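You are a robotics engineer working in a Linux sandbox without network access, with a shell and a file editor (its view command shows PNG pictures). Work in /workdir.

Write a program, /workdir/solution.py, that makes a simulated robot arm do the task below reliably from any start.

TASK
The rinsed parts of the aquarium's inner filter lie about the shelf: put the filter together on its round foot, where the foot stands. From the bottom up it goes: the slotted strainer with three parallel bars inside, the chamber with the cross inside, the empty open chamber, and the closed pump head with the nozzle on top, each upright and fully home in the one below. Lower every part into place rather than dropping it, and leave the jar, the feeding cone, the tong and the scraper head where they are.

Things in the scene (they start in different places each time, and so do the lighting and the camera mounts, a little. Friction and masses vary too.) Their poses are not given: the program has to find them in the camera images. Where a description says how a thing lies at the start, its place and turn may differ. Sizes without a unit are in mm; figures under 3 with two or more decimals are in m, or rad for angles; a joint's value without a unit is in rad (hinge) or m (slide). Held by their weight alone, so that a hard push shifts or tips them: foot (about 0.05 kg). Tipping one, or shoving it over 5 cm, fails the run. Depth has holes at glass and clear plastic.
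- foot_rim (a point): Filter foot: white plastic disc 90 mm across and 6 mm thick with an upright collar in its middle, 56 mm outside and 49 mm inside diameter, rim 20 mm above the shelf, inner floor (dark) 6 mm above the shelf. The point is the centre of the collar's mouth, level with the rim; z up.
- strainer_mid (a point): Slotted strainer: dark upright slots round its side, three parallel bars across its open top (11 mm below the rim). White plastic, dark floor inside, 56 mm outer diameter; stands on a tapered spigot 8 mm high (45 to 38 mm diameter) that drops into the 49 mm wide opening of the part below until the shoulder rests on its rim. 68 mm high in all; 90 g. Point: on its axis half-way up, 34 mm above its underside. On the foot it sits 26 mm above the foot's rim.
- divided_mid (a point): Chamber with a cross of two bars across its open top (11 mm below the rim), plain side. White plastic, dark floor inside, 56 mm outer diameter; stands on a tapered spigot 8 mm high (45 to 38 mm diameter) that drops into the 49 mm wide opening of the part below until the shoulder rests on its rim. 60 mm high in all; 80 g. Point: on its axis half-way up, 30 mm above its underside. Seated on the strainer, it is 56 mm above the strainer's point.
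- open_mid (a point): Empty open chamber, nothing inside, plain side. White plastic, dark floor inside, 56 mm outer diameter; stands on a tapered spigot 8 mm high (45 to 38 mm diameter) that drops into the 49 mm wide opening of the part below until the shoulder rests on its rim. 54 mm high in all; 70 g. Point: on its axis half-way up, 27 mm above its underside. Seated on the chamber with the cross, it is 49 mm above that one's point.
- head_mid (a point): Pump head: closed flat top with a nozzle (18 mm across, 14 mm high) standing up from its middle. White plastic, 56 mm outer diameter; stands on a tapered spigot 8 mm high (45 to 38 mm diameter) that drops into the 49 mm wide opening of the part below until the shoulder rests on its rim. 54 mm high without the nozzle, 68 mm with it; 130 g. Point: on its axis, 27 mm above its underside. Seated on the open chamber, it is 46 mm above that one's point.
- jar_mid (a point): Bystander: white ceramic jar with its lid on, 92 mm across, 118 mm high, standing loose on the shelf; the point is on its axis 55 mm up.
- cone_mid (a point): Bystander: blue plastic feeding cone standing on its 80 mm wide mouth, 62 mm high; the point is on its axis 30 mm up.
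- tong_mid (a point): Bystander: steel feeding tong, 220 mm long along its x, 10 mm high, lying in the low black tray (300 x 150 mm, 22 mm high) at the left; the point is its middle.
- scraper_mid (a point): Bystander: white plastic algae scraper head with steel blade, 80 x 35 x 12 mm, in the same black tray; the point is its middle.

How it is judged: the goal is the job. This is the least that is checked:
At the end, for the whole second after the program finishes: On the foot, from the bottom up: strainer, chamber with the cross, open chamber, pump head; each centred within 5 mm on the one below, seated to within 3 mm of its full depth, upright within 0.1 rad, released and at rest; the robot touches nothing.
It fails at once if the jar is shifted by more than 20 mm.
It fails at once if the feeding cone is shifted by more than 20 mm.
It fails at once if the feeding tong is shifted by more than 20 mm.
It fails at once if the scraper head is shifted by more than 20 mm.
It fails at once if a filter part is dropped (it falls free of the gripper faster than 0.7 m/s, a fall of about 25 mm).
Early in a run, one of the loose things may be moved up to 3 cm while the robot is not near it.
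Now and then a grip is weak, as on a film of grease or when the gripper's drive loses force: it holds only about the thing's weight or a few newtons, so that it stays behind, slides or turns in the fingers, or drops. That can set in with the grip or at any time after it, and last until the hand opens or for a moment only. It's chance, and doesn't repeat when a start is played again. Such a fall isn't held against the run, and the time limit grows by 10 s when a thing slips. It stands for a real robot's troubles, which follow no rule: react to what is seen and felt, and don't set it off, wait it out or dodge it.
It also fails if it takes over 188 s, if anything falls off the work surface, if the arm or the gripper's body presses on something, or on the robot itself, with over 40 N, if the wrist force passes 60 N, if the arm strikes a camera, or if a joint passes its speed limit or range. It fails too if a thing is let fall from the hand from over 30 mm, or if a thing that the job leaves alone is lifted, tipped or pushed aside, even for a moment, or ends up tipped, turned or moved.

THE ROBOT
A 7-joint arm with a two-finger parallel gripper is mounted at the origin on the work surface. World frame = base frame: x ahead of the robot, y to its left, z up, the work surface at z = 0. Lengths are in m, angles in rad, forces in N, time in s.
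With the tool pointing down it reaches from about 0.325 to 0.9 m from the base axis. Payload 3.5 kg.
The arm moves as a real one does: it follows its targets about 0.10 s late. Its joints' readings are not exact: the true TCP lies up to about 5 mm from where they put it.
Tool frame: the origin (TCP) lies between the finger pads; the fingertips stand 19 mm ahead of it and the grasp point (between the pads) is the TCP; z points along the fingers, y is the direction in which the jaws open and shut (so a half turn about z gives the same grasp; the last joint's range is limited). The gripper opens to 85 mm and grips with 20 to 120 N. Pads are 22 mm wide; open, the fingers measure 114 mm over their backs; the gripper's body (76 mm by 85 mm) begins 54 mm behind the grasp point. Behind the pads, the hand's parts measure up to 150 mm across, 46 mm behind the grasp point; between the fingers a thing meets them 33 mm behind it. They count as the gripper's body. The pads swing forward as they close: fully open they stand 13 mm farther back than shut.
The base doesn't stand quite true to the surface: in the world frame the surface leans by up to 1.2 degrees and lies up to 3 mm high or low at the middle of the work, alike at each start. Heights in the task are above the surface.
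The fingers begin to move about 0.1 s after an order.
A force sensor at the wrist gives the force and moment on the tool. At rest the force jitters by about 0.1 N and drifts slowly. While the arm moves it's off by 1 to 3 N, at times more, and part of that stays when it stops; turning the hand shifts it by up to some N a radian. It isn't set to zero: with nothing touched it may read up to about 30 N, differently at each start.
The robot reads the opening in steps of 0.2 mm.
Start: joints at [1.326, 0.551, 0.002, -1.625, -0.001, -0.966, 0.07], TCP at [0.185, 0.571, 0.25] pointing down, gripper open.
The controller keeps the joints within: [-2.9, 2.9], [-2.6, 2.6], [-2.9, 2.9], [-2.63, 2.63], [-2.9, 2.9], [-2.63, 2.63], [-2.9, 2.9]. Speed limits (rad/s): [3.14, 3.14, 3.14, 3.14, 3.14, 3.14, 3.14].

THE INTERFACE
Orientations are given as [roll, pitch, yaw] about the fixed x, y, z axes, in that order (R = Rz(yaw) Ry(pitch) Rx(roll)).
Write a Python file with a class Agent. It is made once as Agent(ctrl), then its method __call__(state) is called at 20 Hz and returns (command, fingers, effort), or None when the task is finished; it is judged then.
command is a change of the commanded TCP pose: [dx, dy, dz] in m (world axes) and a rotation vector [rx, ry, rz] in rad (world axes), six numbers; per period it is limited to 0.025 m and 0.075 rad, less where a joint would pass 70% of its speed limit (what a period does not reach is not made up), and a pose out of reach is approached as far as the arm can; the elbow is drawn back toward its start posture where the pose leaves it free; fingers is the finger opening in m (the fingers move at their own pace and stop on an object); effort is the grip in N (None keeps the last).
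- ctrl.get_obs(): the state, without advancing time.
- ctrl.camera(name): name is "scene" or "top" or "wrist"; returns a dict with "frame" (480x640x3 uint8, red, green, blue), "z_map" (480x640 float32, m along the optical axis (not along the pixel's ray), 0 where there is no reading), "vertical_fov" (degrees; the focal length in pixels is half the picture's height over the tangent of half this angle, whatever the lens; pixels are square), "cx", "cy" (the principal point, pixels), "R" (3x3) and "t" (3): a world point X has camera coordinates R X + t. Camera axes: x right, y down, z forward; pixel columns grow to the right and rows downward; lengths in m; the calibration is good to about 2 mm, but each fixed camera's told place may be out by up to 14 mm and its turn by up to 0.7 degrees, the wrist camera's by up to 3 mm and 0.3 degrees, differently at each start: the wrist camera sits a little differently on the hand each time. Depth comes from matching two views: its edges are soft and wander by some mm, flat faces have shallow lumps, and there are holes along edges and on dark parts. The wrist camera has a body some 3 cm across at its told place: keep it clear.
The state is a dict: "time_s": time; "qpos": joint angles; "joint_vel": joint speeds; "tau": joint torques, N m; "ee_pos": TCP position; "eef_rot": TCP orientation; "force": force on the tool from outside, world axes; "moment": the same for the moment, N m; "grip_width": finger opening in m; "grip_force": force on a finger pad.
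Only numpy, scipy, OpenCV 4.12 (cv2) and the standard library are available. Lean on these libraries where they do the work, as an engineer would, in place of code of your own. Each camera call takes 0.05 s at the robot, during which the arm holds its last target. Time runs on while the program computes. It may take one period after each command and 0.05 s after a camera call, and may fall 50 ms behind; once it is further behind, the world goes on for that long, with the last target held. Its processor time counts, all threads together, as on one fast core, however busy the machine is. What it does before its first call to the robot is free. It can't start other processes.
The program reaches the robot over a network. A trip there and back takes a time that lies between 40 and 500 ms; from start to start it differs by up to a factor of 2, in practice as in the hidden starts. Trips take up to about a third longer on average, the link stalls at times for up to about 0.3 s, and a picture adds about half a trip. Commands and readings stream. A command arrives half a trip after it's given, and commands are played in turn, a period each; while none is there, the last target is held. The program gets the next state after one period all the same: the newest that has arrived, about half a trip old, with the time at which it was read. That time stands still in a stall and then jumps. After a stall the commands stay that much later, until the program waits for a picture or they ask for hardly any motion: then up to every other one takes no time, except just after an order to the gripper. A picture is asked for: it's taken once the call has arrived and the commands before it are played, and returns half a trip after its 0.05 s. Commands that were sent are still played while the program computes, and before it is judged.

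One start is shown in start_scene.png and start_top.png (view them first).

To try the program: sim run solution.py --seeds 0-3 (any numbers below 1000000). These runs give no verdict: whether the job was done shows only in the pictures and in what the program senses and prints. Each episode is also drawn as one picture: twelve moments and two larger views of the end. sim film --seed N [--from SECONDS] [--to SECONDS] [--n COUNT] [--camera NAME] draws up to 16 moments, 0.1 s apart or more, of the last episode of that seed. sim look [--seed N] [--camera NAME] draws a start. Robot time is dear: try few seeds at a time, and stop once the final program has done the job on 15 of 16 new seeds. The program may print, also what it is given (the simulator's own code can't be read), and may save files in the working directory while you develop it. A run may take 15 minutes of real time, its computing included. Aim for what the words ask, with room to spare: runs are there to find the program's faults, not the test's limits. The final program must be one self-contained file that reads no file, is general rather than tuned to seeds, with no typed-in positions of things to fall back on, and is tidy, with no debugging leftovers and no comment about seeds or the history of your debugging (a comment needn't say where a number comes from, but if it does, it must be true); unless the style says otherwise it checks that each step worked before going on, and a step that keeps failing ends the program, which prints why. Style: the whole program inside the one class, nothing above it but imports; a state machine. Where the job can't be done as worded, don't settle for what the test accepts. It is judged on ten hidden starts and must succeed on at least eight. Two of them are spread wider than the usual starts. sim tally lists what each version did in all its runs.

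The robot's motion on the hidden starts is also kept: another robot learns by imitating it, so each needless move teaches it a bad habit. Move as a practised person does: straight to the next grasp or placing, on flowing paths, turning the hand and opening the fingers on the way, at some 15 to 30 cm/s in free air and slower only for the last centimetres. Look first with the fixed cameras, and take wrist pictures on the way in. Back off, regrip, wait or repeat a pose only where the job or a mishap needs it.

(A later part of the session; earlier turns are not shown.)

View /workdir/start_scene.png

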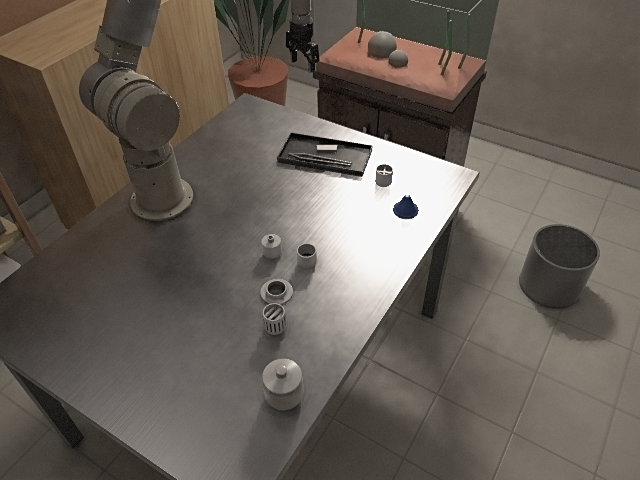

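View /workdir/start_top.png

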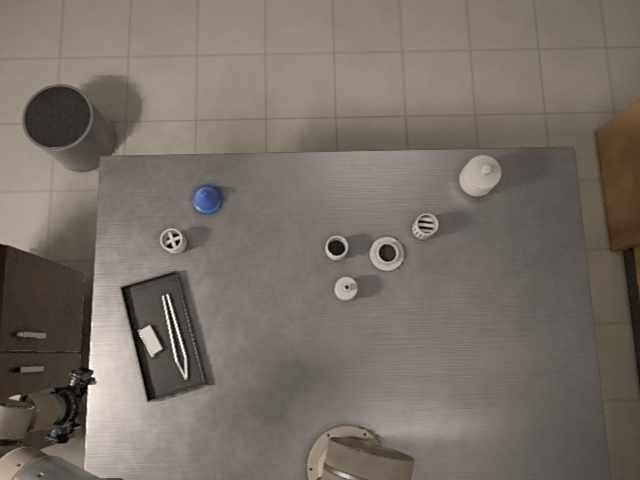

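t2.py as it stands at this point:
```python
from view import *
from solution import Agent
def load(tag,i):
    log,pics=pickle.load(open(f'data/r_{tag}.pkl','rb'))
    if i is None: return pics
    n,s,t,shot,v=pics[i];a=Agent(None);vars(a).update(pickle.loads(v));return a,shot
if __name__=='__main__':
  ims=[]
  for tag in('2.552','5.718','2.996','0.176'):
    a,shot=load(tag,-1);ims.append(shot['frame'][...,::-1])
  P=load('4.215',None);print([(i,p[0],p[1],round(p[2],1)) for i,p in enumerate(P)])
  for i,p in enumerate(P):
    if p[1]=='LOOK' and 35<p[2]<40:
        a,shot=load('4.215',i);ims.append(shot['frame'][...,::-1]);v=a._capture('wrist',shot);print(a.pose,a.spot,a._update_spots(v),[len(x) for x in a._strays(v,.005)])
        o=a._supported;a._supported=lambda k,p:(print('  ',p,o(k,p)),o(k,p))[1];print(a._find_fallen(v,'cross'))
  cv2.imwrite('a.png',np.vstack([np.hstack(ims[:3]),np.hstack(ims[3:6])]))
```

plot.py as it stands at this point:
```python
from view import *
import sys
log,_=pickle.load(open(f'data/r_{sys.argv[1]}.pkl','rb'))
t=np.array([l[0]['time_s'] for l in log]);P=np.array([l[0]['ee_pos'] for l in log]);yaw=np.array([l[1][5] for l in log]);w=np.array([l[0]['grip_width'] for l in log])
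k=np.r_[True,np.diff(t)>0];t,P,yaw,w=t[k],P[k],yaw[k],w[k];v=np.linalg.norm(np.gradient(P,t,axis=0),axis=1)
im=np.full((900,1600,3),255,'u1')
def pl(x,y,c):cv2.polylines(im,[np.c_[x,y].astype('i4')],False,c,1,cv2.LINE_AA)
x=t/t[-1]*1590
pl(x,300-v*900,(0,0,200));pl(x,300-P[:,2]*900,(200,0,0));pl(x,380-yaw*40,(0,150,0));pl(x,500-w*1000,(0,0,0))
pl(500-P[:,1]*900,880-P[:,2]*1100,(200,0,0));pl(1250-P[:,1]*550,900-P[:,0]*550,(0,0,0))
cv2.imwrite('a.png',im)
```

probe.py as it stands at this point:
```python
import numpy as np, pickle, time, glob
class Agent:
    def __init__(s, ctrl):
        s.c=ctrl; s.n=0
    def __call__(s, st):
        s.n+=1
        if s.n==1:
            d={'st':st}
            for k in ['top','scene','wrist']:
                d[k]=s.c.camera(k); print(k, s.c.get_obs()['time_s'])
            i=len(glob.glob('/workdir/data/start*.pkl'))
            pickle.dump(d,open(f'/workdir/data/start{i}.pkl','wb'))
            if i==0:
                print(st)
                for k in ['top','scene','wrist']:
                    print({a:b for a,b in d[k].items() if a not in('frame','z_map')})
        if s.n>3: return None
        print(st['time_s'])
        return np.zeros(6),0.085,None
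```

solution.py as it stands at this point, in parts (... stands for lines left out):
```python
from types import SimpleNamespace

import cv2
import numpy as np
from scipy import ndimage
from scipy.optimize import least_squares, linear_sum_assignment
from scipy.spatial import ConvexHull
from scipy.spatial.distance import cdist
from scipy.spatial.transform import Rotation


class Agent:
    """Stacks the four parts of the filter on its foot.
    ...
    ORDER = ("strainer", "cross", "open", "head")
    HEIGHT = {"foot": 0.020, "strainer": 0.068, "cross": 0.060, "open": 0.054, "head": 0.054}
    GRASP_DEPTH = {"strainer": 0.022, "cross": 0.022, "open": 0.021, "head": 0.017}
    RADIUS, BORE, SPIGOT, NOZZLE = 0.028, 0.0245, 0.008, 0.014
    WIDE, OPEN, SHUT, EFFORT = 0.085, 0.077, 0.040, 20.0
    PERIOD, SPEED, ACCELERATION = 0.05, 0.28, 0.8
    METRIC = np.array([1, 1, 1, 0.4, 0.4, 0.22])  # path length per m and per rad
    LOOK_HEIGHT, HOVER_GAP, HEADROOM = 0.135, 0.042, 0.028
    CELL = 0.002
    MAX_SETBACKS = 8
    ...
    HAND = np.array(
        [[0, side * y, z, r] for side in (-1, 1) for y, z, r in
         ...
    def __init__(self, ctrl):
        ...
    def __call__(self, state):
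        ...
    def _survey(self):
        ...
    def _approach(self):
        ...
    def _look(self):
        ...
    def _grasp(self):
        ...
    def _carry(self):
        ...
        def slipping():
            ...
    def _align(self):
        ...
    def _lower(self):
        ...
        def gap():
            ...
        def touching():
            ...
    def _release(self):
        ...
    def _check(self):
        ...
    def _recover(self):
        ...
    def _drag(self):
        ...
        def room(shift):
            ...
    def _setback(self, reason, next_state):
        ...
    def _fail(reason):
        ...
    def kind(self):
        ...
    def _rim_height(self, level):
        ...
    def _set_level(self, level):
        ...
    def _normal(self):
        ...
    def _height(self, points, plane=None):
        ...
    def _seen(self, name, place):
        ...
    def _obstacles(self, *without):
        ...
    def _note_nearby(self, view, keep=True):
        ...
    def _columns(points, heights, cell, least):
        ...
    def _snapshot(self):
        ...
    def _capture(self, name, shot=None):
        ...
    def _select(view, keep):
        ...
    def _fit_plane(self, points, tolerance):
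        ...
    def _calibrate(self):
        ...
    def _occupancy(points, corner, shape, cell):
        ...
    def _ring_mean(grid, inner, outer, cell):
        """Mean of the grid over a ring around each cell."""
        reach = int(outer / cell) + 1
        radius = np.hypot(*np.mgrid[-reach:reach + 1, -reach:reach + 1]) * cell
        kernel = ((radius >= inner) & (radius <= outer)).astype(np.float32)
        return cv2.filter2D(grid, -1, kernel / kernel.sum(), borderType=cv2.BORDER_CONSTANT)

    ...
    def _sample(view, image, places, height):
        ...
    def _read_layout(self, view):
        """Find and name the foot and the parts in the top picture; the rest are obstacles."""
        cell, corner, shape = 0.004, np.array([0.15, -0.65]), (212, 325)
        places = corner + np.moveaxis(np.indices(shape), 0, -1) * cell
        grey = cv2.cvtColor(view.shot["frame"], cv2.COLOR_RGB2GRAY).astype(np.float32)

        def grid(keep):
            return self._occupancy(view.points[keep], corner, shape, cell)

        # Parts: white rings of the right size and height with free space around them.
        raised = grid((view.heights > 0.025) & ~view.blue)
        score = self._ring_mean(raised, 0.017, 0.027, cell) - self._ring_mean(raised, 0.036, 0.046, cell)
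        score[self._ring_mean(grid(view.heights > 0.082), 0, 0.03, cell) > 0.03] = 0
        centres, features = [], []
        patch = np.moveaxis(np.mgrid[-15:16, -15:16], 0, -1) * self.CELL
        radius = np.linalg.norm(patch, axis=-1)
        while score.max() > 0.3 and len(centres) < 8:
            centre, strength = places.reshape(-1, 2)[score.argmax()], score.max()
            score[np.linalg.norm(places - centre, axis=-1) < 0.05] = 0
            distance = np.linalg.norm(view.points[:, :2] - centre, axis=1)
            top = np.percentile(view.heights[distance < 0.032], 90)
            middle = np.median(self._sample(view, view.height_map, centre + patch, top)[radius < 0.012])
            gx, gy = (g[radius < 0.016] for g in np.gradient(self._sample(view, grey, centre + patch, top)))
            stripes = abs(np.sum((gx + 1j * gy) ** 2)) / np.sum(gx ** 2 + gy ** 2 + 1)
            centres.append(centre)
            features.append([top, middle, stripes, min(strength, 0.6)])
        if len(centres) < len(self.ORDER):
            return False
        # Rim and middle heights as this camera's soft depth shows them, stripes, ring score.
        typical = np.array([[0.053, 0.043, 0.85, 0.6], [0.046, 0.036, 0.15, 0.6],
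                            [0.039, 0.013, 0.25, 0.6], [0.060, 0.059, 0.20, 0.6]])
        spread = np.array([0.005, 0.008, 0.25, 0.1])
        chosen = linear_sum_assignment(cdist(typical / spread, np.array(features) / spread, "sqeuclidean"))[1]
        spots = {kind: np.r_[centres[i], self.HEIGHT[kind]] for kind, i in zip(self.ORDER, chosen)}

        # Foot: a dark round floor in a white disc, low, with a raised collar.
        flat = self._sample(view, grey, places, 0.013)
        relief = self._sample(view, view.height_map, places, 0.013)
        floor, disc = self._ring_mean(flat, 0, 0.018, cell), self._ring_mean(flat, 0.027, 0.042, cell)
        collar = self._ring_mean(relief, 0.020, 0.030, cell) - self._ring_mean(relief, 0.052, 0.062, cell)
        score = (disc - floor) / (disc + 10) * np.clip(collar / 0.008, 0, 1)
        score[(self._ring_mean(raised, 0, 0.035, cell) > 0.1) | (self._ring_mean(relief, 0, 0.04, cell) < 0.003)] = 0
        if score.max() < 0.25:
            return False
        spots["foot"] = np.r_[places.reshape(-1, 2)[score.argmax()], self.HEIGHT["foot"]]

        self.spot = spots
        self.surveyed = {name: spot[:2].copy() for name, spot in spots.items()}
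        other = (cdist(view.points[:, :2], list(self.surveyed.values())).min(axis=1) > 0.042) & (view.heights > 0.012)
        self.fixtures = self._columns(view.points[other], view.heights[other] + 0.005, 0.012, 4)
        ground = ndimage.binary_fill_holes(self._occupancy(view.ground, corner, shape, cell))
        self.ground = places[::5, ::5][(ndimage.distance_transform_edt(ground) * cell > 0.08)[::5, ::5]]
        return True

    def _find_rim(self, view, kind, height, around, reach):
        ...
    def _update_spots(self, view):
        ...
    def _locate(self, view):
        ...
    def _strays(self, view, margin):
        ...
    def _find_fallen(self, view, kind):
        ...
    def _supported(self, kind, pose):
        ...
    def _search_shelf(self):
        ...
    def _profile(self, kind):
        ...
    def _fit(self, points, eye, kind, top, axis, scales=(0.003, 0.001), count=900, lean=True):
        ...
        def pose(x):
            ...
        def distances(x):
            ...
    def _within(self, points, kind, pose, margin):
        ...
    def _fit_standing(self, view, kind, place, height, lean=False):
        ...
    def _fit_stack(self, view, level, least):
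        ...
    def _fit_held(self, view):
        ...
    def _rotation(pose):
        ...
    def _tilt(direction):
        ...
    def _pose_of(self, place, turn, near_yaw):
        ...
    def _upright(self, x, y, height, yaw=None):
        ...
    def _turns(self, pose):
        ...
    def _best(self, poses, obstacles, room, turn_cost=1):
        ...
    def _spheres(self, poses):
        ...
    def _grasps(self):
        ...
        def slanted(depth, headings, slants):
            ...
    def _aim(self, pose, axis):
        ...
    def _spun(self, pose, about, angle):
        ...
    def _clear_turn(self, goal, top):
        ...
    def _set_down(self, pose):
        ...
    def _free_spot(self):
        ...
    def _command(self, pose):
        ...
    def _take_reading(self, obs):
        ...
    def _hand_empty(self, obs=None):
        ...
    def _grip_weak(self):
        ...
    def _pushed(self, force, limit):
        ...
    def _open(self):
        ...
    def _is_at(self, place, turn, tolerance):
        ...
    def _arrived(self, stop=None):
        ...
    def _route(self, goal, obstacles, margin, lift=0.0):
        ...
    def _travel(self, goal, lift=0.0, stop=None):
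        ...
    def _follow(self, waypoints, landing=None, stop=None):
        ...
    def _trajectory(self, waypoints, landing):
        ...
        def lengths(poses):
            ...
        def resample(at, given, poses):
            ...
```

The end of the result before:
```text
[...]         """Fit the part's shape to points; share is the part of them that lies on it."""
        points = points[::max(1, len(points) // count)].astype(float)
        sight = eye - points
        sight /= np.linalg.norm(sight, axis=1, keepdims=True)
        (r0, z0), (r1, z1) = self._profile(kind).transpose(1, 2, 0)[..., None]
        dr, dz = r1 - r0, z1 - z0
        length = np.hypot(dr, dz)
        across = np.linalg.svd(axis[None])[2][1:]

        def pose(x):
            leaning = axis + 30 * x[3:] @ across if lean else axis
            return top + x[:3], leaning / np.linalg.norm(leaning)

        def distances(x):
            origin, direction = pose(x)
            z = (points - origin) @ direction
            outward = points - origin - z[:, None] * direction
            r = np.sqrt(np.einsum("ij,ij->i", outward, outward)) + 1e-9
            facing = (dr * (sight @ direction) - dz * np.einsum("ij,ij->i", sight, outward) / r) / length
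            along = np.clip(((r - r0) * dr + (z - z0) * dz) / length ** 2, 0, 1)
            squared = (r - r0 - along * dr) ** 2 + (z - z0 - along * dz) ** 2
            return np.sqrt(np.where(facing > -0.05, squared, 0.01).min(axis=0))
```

```bash
cd /workdir; cat > t5.py <<'E'
from t2 import *
import glob,cProfile,pstats,re
src=open('solution.py').read()
src=src.replace("        spots = {kind: np.r_","        print(np.array(features)[chosen][:,:3].round(3).tolist(),len(features),S)\n        spots = {kind: np.r_").replace("            centres.append(centre)","            centres.append(centre);S.append(round(float(strength),2))").replace("        centres, features = [], []","        centres, features = [], [];S=[]")
src=src.replace("        self.spot = spots","        print('   foot',score.max().round(2),score[np.linalg.norm(places-spots['foot'][:2],axis=-1)>.05].max().round(2));self.spot = spots")
g={};exec(src,g)
shots=[pickle.load(open(f,'rb'))['top'] for f in glob.glob('data/start*')]+[pickle.load(open(f,'rb'))[1][0][3] for f in glob.glob('data/r_*')]
for s in shots:
    a=g['Agent'](None);a._read_layout(a._capture('top',s))
a,shot=load('2.373',2)
pr=cProfile.Profile();pr.enable()
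for i in range(5):a._locate(a._capture('wrist',shot))
pr.disable();pstats.Stats(pr).sort_stats('tottime').print_stats(10)
E
OMP_NUM_THREADS=1 OPENBLAS_NUM_THREADS=1 python3 t5.py; python3 plot.py 2.373
```

View /workdir/a.png

```text
[[0.054, 0.033, 0.955], [0.048, 0.043, 0.035], [0.038, 0.015, 0.402], [0.061, 0.063, 0.082]] 4 [0.99, 0.95, 0.85, 0.79]
   foot 0.68 0.39
[[0.054, 0.033, 0.98], [0.046, 0.037, 0.186], [0.038, 0.009, 0.786], [0.061, 0.063, 0.051]] 4 [0.97, 0.95, 0.86, 0.69]
   foot 0.67 0.42
[[0.054, 0.028, 0.986], [0.044, 0.035, 0.067], [0.041, 0.017, 0.787], [0.063, 0.065, 0.084]] 4 [0.98, 0.93, 0.83, 0.75]
   foot 0.7 0.41
[[0.052, 0.036, 0.976], [0.047, 0.038, 0.017], [0.04, 0.017, 0.719], [0.062, 0.063, 0.053]] 4 [1.0, 0.92, 0.89, 0.86]
   foot 0.66 0.51
[[0.055, 0.037, 0.961], [0.045, 0.038, 0.092], [0.04, 0.01, 0.684], [0.061, 0.062, 0.052]] 4 [0.97, 0.94, 0.88, 0.8]
   foot 0.68 0.37
[[0.053, 0.036, 0.976], [0.047, 0.039, 0.129], [0.04, 0.004, 0.41], [0.06, 0.061, 0.033]] 4 [1.0, 0.96, 0.83, 0.69]
   foot 0.64 0.37
[[0.054, 0.034, 0.978], [0.047, 0.038, 0.095], [0.036, 0.015, 0.511], [0.06, 0.061, 0.073]] 4 [0.98, 0.96, 0.94, 0.71]
   foot 0.67 0.56
[[0.057, 0.036, 0.977], [0.045, 0.037, 0.114], [0.037, 0.011, 0.571], [0.063, 0.065, 0.035]] 4 [0.95, 0.89, 0.87, 0.7]
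   foot 0.58 0.38
[[0.053, 0.032, 0.967], [0.047, 0.036, 0.021], [0.039, 0.012, 0.744], [0.062, 0.063, 0.017]] 4 [1.0, 0.96, 0.92, 0.76]
   foot 0.63 0.39
[[0.055, 0.035, 0.962], [0.045, 0.035, 0.011], [0.036, 0.015, 0.678], [0.061, 0.063, 0.109]] 4 [0.99, 0.94, 0.91, 0.77]
   foot 0.67 0.37
         34533 function calls (34435 primitive calls) in 0.972 seconds

   Ordered by: internal time
   List reduced from 311 to 10 due to restriction <10>

   ncalls  tottime  percall  cumtime  percall filename:lineno(function)
       75    0.626    0.008    0.626    0.008 {filter2D}
      210    0.059    0.000    0.076    0.000 /workdir/solution.py:712(distances)
        5    0.056    0.011    0.138    0.028 /workdir/solution.py:433(_capture)
       25    0.012    0.000    0.669    0.027 /workdir/solution.py:580(_find_rim)
       50    0.010    0.000    0.014    0.000 /workdir/solution.py:502(_occupancy)
        5    0.010    0.002    0.010    0.002 {transform}
       20    0.010    0.000    0.010    0.000 /workdir/solution.py:380(_height)
        5    0.010    0.002    0.010    0.002 {morphologyEx}
      936    0.009    0.000    0.009    0.000 {method 'reduce' of 'numpy.ufunc' objects}
```

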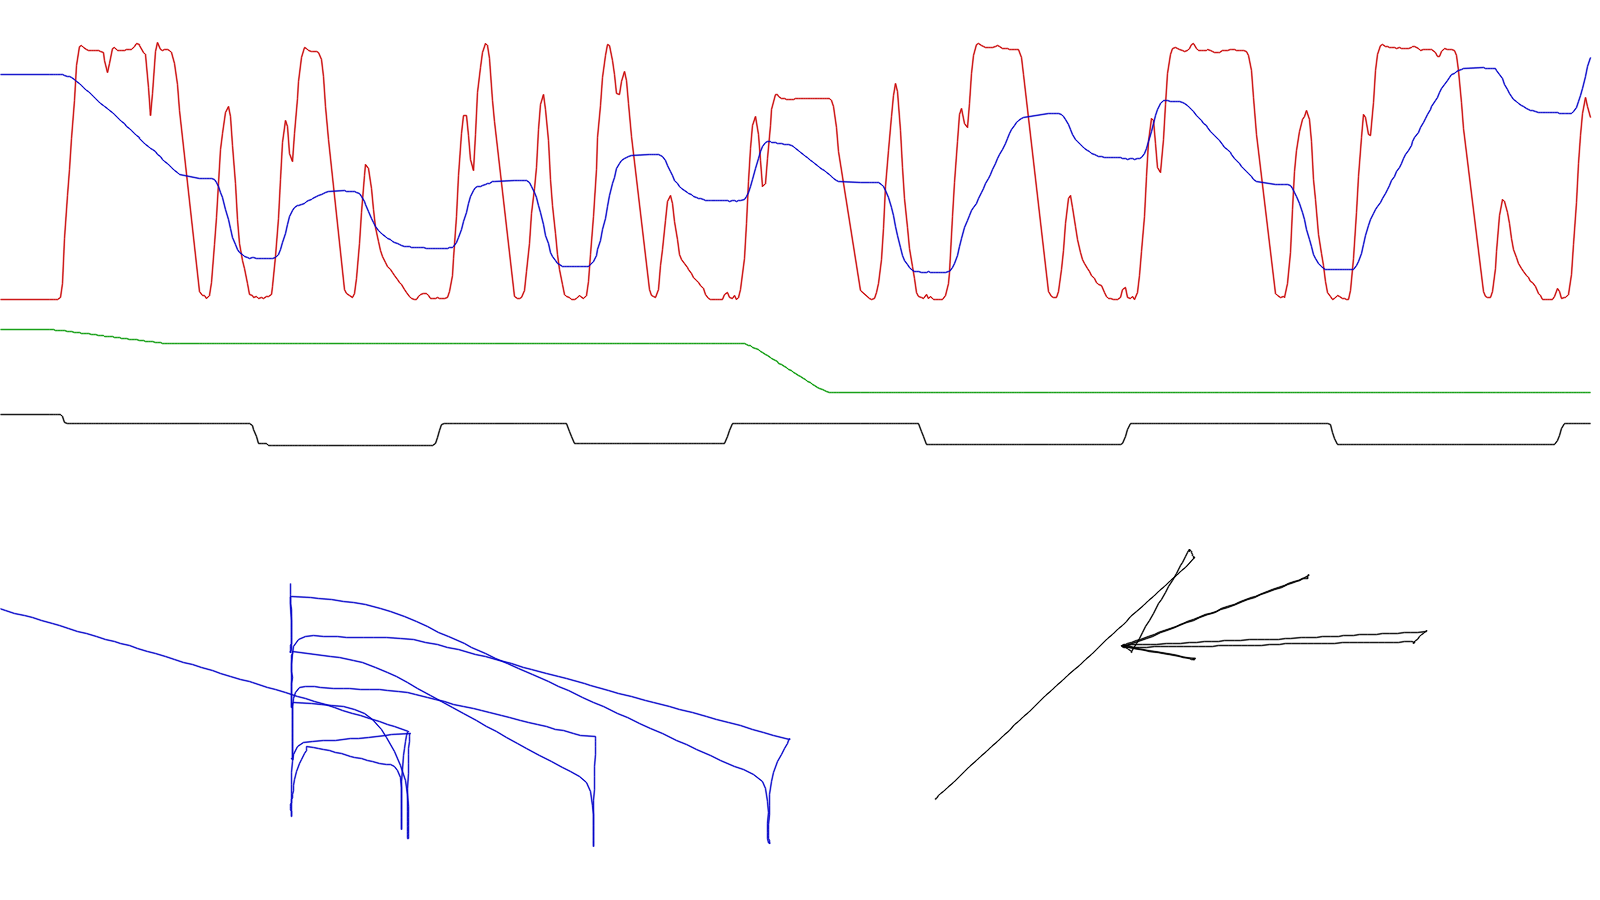

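```bash
cd /workdir; python3 - <<'E'
s=open('solution.py').read()
def rep(a,b,n=1):
    global s
    assert s.count(a)==n,(s.count(a),a)
    s=s.replace(a,b)
rep("cv2.filter2D(grid, -1, kernel / kernel.sum(), borderType=cv2.BORDER_CONSTANT)",'fftconvolve(grid, kernel / kernel.sum(), "same")')
rep("from scipy.spatial import Conv","from scipy.signal import fftconvolve\nfrom scipy.spatial import Conv")
rep('''        score = (disc - floor) / (disc + 10) * np.clip(collar / 0.008, 0, 1)''','''        patchy = np.sqrt(abs(self._ring_mean(flat ** 2, 0.027, 0.042, cell) - disc ** 2))
        score = (disc - patchy - floor) / (disc + 10) * np.clip(collar / 0.007, 0, 1)''')
rep("a dark round floor in a white disc","a dark round floor in an evenly white disc")
rep("score.max() < 0.25","score.max() < 0.2")
rep('''[[0.053, 0.043, 0.85, 0.6], [0.046, 0.036, 0.15, 0.6],
                            [0.039, 0.013, 0.25, 0.6], [0.060, 0.059, 0.20, 0.6]]''','''[[0.054, 0.034, 0.97, 0.6], [0.046, 0.037, 0.10, 0.6],
                            [0.038, 0.013, 0.60, 0.6], [0.061, 0.062, 0.05, 0.6]]''')
open('solution.py','w').write(s)
E
OMP_NUM_THREADS=1 OPENBLAS_NUM_THREADS=1 python3 t5.py | grep -v "^\[" | head -20; python3 t1.py 2>&1 | head -12 | grep strainer
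```

```text
   foot 0.54 0.15
   foot 0.53 0.15
   foot 0.59 0.16
   foot 0.52 0.19
   foot 0.55 0.18
   foot 0.49 0.18
   foot 0.53 0.15
   foot 0.44 0.17
   foot 0.51 0.17
   foot 0.57 0.19
         50354 function calls (50256 primitive calls) in 0.559 seconds

   Ordered by: internal time
   List reduced from 336 to 10 due to restriction <10>

   ncalls  tottime  percall  cumtime  percall filename:lineno(function)
      210    0.074    0.000    0.095    0.000 /workdir/solution.py:714(distances)
        5    0.066    0.013    0.165    0.033 /workdir/solution.py:434(_capture)
      150    0.051    0.000    0.051    0.000 {built-in method scipy.fft._pocketfft.pypocketfft.r2c}
       75    0.034    0.000    0.034    0.000 {built-in method scipy.fft._pocketfft.pypocketfft.c2r}
{'strainer': [0.386, -0.17], 'cross': [0.542, -0.15], 'open': [0.47, 0.386], 'head': [0.53, 0.006], 'foot': [0.494, 0.21]}
{'strainer': [0.574, 0.102], 'cross': [0.526, 0.226], 'open': [0.606, -0.19], 'head': [0.498, 0.314], 'foot': [0.394, -0.286]}
{'strainer': [0.562, -0.126], 'cross': [0.53, -0.414], 'open': [0.434, 0.326], 'head': [0.714, 0.07], 'foot': [0.454, 0.086]}
{'strainer': [0.554, 0.05], 'cross': [0.638, -0.118], 'open': [0.474, -0.25], 'head': [0.53, -0.038], 'foot': [0.466, 0.214]}
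{'strainer': [0.47, 0.066], 'cross': [0.602, 0.154], 'open': [0.614, -0.166], 'head': [0.554, -0.394], 'foot': [0.586, 0.314]}
{'strainer': [0.55, 0.266], 'cross': [0.478, -0.022], 'open': [0.458, -0.174], 'head': [0.658, 0.134], 'foot': [0.634, -0.186]}
```

```bash
cd /workdir; sim run solution.py --seeds 100-107; sim run solution.py --seeds 108-115
```

```text
seed 100: ran (43.3 s, 2.04 s of it while the program computed)
  peaks (forces smoothed over 0.04 s; joint_speed as a share of its limit): {'wrist_N': 10.36, 'joint_speed': 0.24}
  printed:
    strainer: the grip weakened
    The filter is assembled.
seed 101: ran (36.32 s, 1.57 s of it while the program computed)
  peaks (forces smoothed over 0.04 s; joint_speed as a share of its limit): {'wrist_N': 17.02, 'joint_speed': 0.21}
  printed:
    The filter is assembled.
seed 102: ran (33.59 s, 1.38 s of it while the program computed)
  peaks (forces smoothed over 0.04 s; joint_speed as a share of its limit): {'wrist_N': 12.43, 'joint_speed': 0.29}
  printed:
    The filter is assembled.
seed 103: ran (42.99 s, 1.11 s of it while the program computed)
  peaks (forces smoothed over 0.04 s; joint_speed as a share of its limit): {'wrist_N': 18.0, 'joint_speed': 0.23}
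  printed:
    head: it slipped out of the hand
    The filter is assembled.
seed 104: ran (34.44 s, 0.26 s of it while the program computed)
  peaks (forces smoothed over 0.04 s; joint_speed as a share of its limit): {'wrist_N': 14.11, 'joint_speed': 0.38}
  printed:
    The filter is assembled.
seed 105: ran (33.59 s, 0.19 s of it while the program computed)
  peaks (forces smoothed over 0.04 s; joint_speed as a share of its limit): {'wrist_N': 12.12, 'joint_speed': 0.28}
  printed:
    The filter is assembled.
seed 106: ran (32.72 s, 0.07 s of it while the program computed)
  peaks (forces smoothed over 0.04 s; joint_speed as a share of its limit): {'wrist_N': 10.96, 'joint_speed': 0.22}
  printed:
    The filter is assembled.
seed 107: ran (32.63 s, 0.45 s of it while the program computed)
  peaks (forces smoothed over 0.04 s; joint_speed as a share of its limit): {'wrist_N': 13.19, 'joint_speed': 0.17}
  printed:
    The filter is assembled.
seed 100 drawn, picture: /workdir/pics/film_46_100.png
seed 101 drawn, picture: /workdir/pics/film_46_101.png
seed 102 drawn, picture: /workdir/pics/film_46_102.png
seed 103 drawn, picture: /workdir/pics/film_46_103.png
seed 104 drawn, picture: /workdir/pics/film_46_104.png
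seed 105 drawn, picture: /workdir/pics/film_46_105.png
seed 106 drawn, picture: /workdir/pics/film_46_106.png
seed 107 drawn, picture: /workdir/pics/film_46_107.png
8 run
seed 108: ran (39.23 s, 0.93 s of it while the program computed)
  peaks (forces smoothed over 0.04 s; joint_speed as a share of its limit): {'wrist_N': 12.13, 'joint_speed': 0.24}
  printed:
    The filter is assembled.
seed 109: ran (41.47 s, 0.79 s of it while the program computed)
  peaks (forces smoothed over 0.04 s; joint_speed as a share of its limit): {'wrist_N': 8.61, 'joint_speed': 0.19}
  printed:
    The filter is assembled.
seed 110: ran (35.81 s, 1.19 s of it while the program computed)
  peaks (forces smoothed over 0.04 s; joint_speed as a share of its limit): {'wrist_N': 12.07, 'joint_speed': 0.34}
  printed:
    The filter is assembled.
seed 111: ran (36.28 s, 0.52 s of it while the program computed)
  peaks (forces smoothed over 0.04 s; joint_speed as a share of its limit): {'wrist_N': 14.18, 'joint_speed': 0.24}
  printed:
    The filter is assembled.
seed 112: ran (36.33 s, 0.2 s of it while the program computed)
  peaks (forces smoothed over 0.04 s; joint_speed as a share of its limit): {'wrist_N': 16.14, 'joint_speed': 0.24}
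  printed:
    The filter is assembled.
seed 113: ran (36.13 s, 0.06 s of it while the program computed)
  peaks (forces smoothed over 0.04 s; joint_speed as a share of its limit): {'wrist_N': 15.45, 'joint_speed': 0.33}
  printed:
    The filter is assembled.
seed 114: ran (37.33 s, 0.06 s of it while the program computed)
  peaks (forces smoothed over 0.04 s; joint_speed as a share of its limit): {'wrist_N': 12.01, 'joint_speed': 0.27}
  printed:
    cross: it slipped out of the hand
    The filter is assembled.
seed 115: ran (32.04 s, 0.26 s of it while the program computed)
  peaks (forces smoothed over 0.04 s; joint_speed as a share of its limit): {'wrist_N': 11.73, 'joint_speed': 0.26}
  printed:
    The filter is assembled.
seed 108 drawn, picture: /workdir/pics/film_54_108.png
seed 109 drawn, picture: /workdir/pics/film_54_109.png
seed 110 drawn, picture: /workdir/pics/film_54_110.png
seed 111 drawn, picture: /workdir/pics/film_54_111.png
seed 112 drawn, picture: /workdir/pics/film_54_112.png
seed 113 drawn, picture: /workdir/pics/film_54_113.png
seed 114 drawn, picture: /workdir/pics/film_54_114.png
seed 115 drawn, picture: /workdir/pics/film_54_115.png
8 run
```

```bash
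cd /workdir; python3 - <<'E'
import cv2,numpy as np
for name,tag,seeds in(('a',46,range(100,108)),('b',54,range(108,116))):
    T=[]
    for s in seeds:
        im=cv2.imread(f'pics/film_{tag}_{s}.png')
        f=lambda x:cv2.resize(x,None,fx=2,fy=2,interpolation=cv2.INTER_CUBIC)
        t=np.hstack([f(im[55:215,85:245]),f(im[505:665,985:1145]),im[740:1060,150:470]]);cv2.putText(t,str(s),(5,20),0,.7,(0,255,255),2);T.append(t)
    cv2.imwrite(name+'.png',np.vstack([np.hstack(T[i:i+2]) for i in range(0,8,2)]))
E
sim tally | tail -20; grep -n -i "seed\|debug" solution.py; wc -l solution.py
```

View /workdir/a.png

View /workdir/b.png

```text
version 1, probe.py: 6 runs, on seeds 0-5; peak wrist force 0 N, highest fall 0 mm, largest shift of a thing to be left alone 0 mm
version 2, probe2.py: 1 runs, on seeds 1; peak wrist force 23 N, highest fall 0 mm, largest shift of a thing to be left alone 0 mm
version 3, dev.py: 3 runs, on seeds 0-2; peak wrist force 17 N, highest fall 0 mm, largest shift of a thing to be left alone 0 mm
version 4, drop.py: 3 runs, on seeds 3-5; peak wrist force 40 N, highest fall 114 mm, largest shift of a thing to be left alone 0 mm
version 5, dev.py: 8 runs, on seeds 10-17; peak wrist force 27 N, highest fall 0 mm, largest shift of a thing to be left alone 0 mm
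version 6, drop.py: 4 runs, on seeds 5-8; peak wrist force 19 N, highest fall 158 mm, largest shift of a thing to be left alone 0 mm
version 7, flip.py: 1 runs, on seeds 12; peak wrist force 10 N, highest fall 0 mm, largest shift of a thing to be left alone 0 mm
version 8, drop.py: 4 runs, on seeds 5-8; peak wrist force 17 N, highest fall 157 mm, largest shift of a thing to be left alone 0 mm
version 9, flip.py: 2 runs, on seeds 20-21; peak wrist force 14 N, highest fall 0 mm, largest shift of a thing to be left alone 0 mm
version 10, drop.py: 2 runs, on seeds 5,8; peak wrist force 18 N, highest fall 142 mm, largest shift of a thing to be left alone 0 mm
version 11, dev.py: 4 runs, on seeds 30-33; peak wrist force 18 N, highest fall 0 mm, largest shift of a thing to be left alone 0 mm
version 12, solution.py as it stands: 16 runs, on seeds 100-115; peak wrist force 18 N, highest fall 0 mm, largest shift of a thing to be left alone 0 mm
1028 solution.py
```

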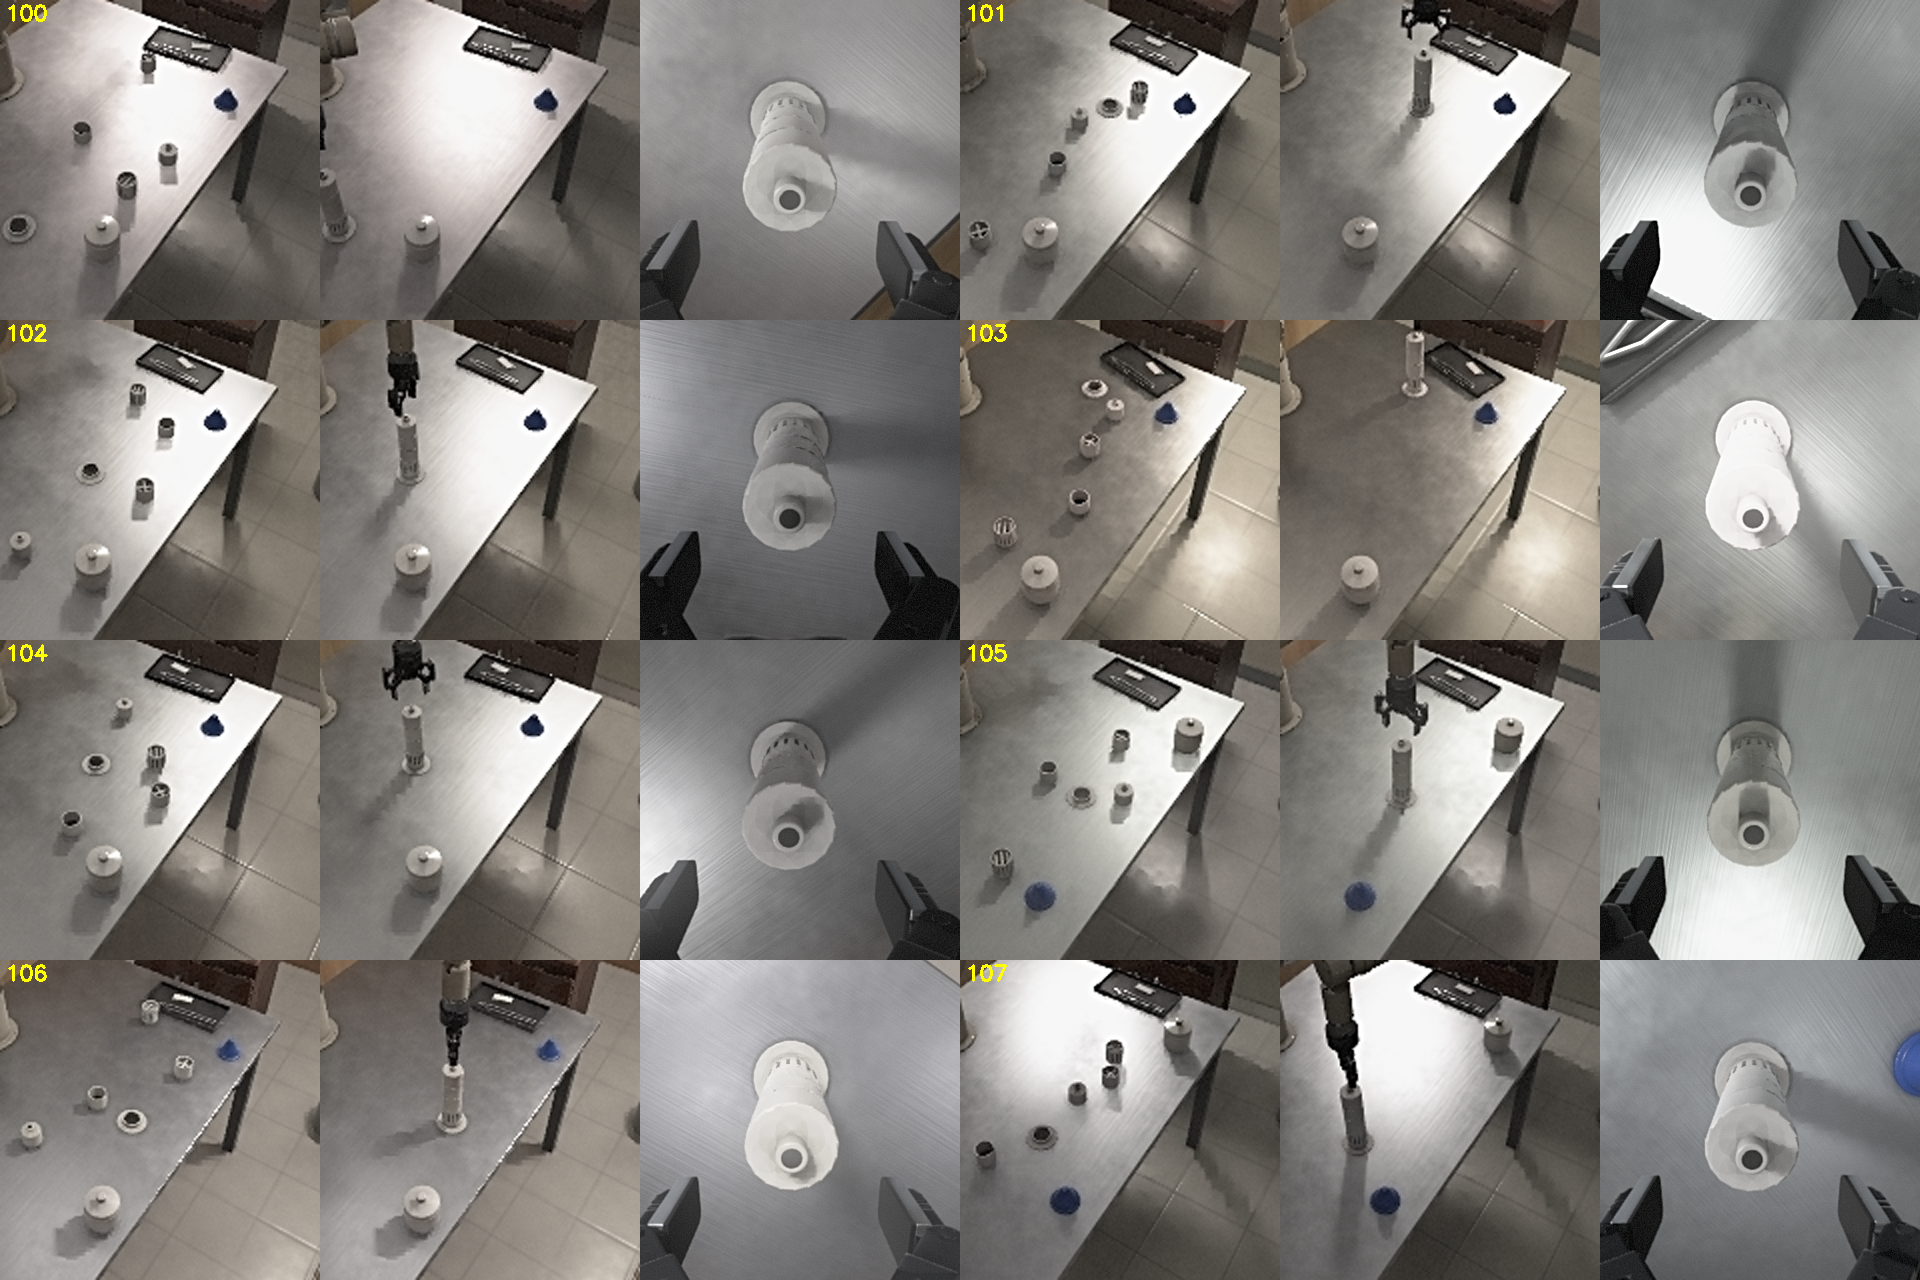

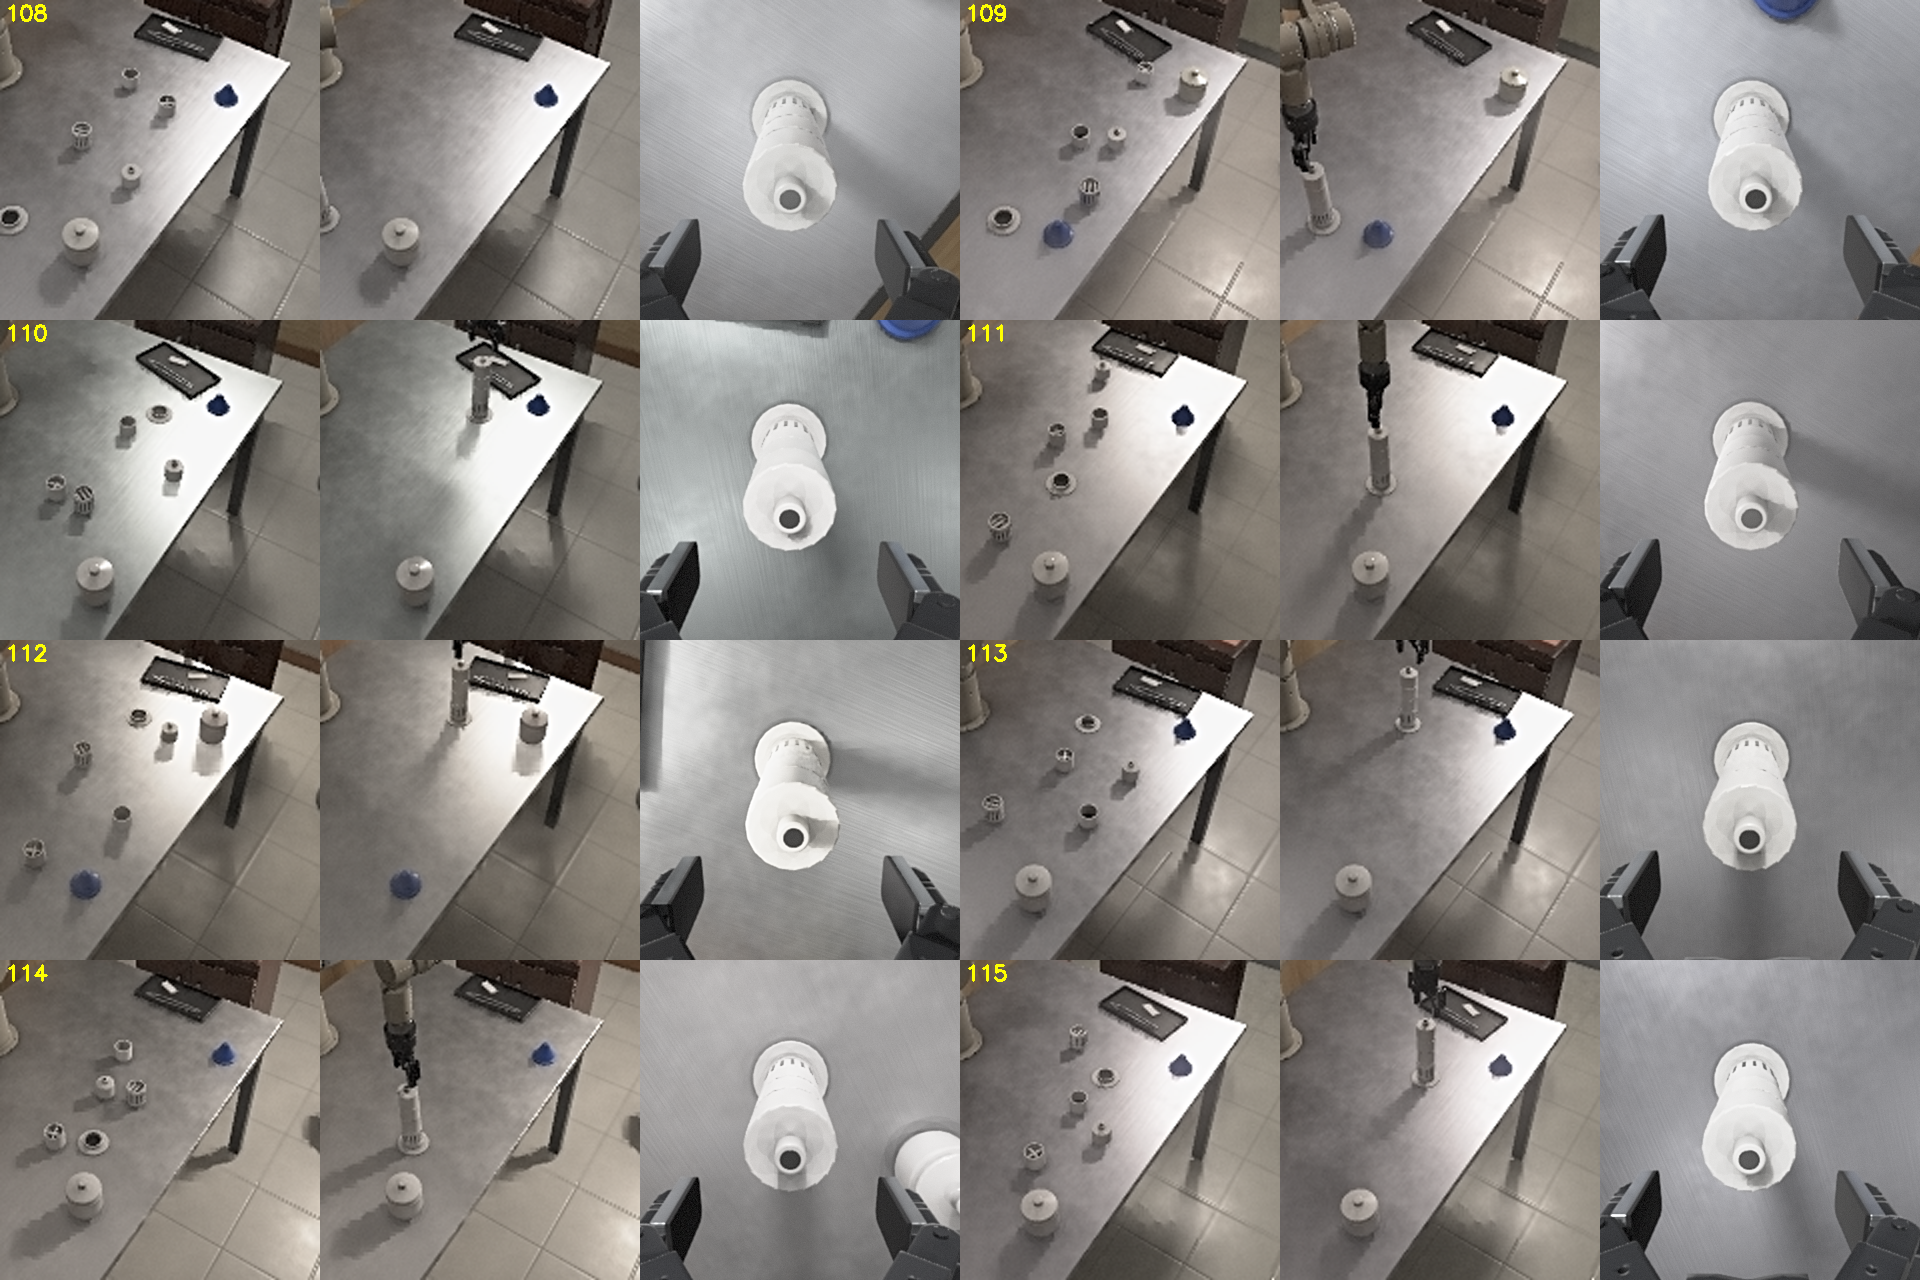

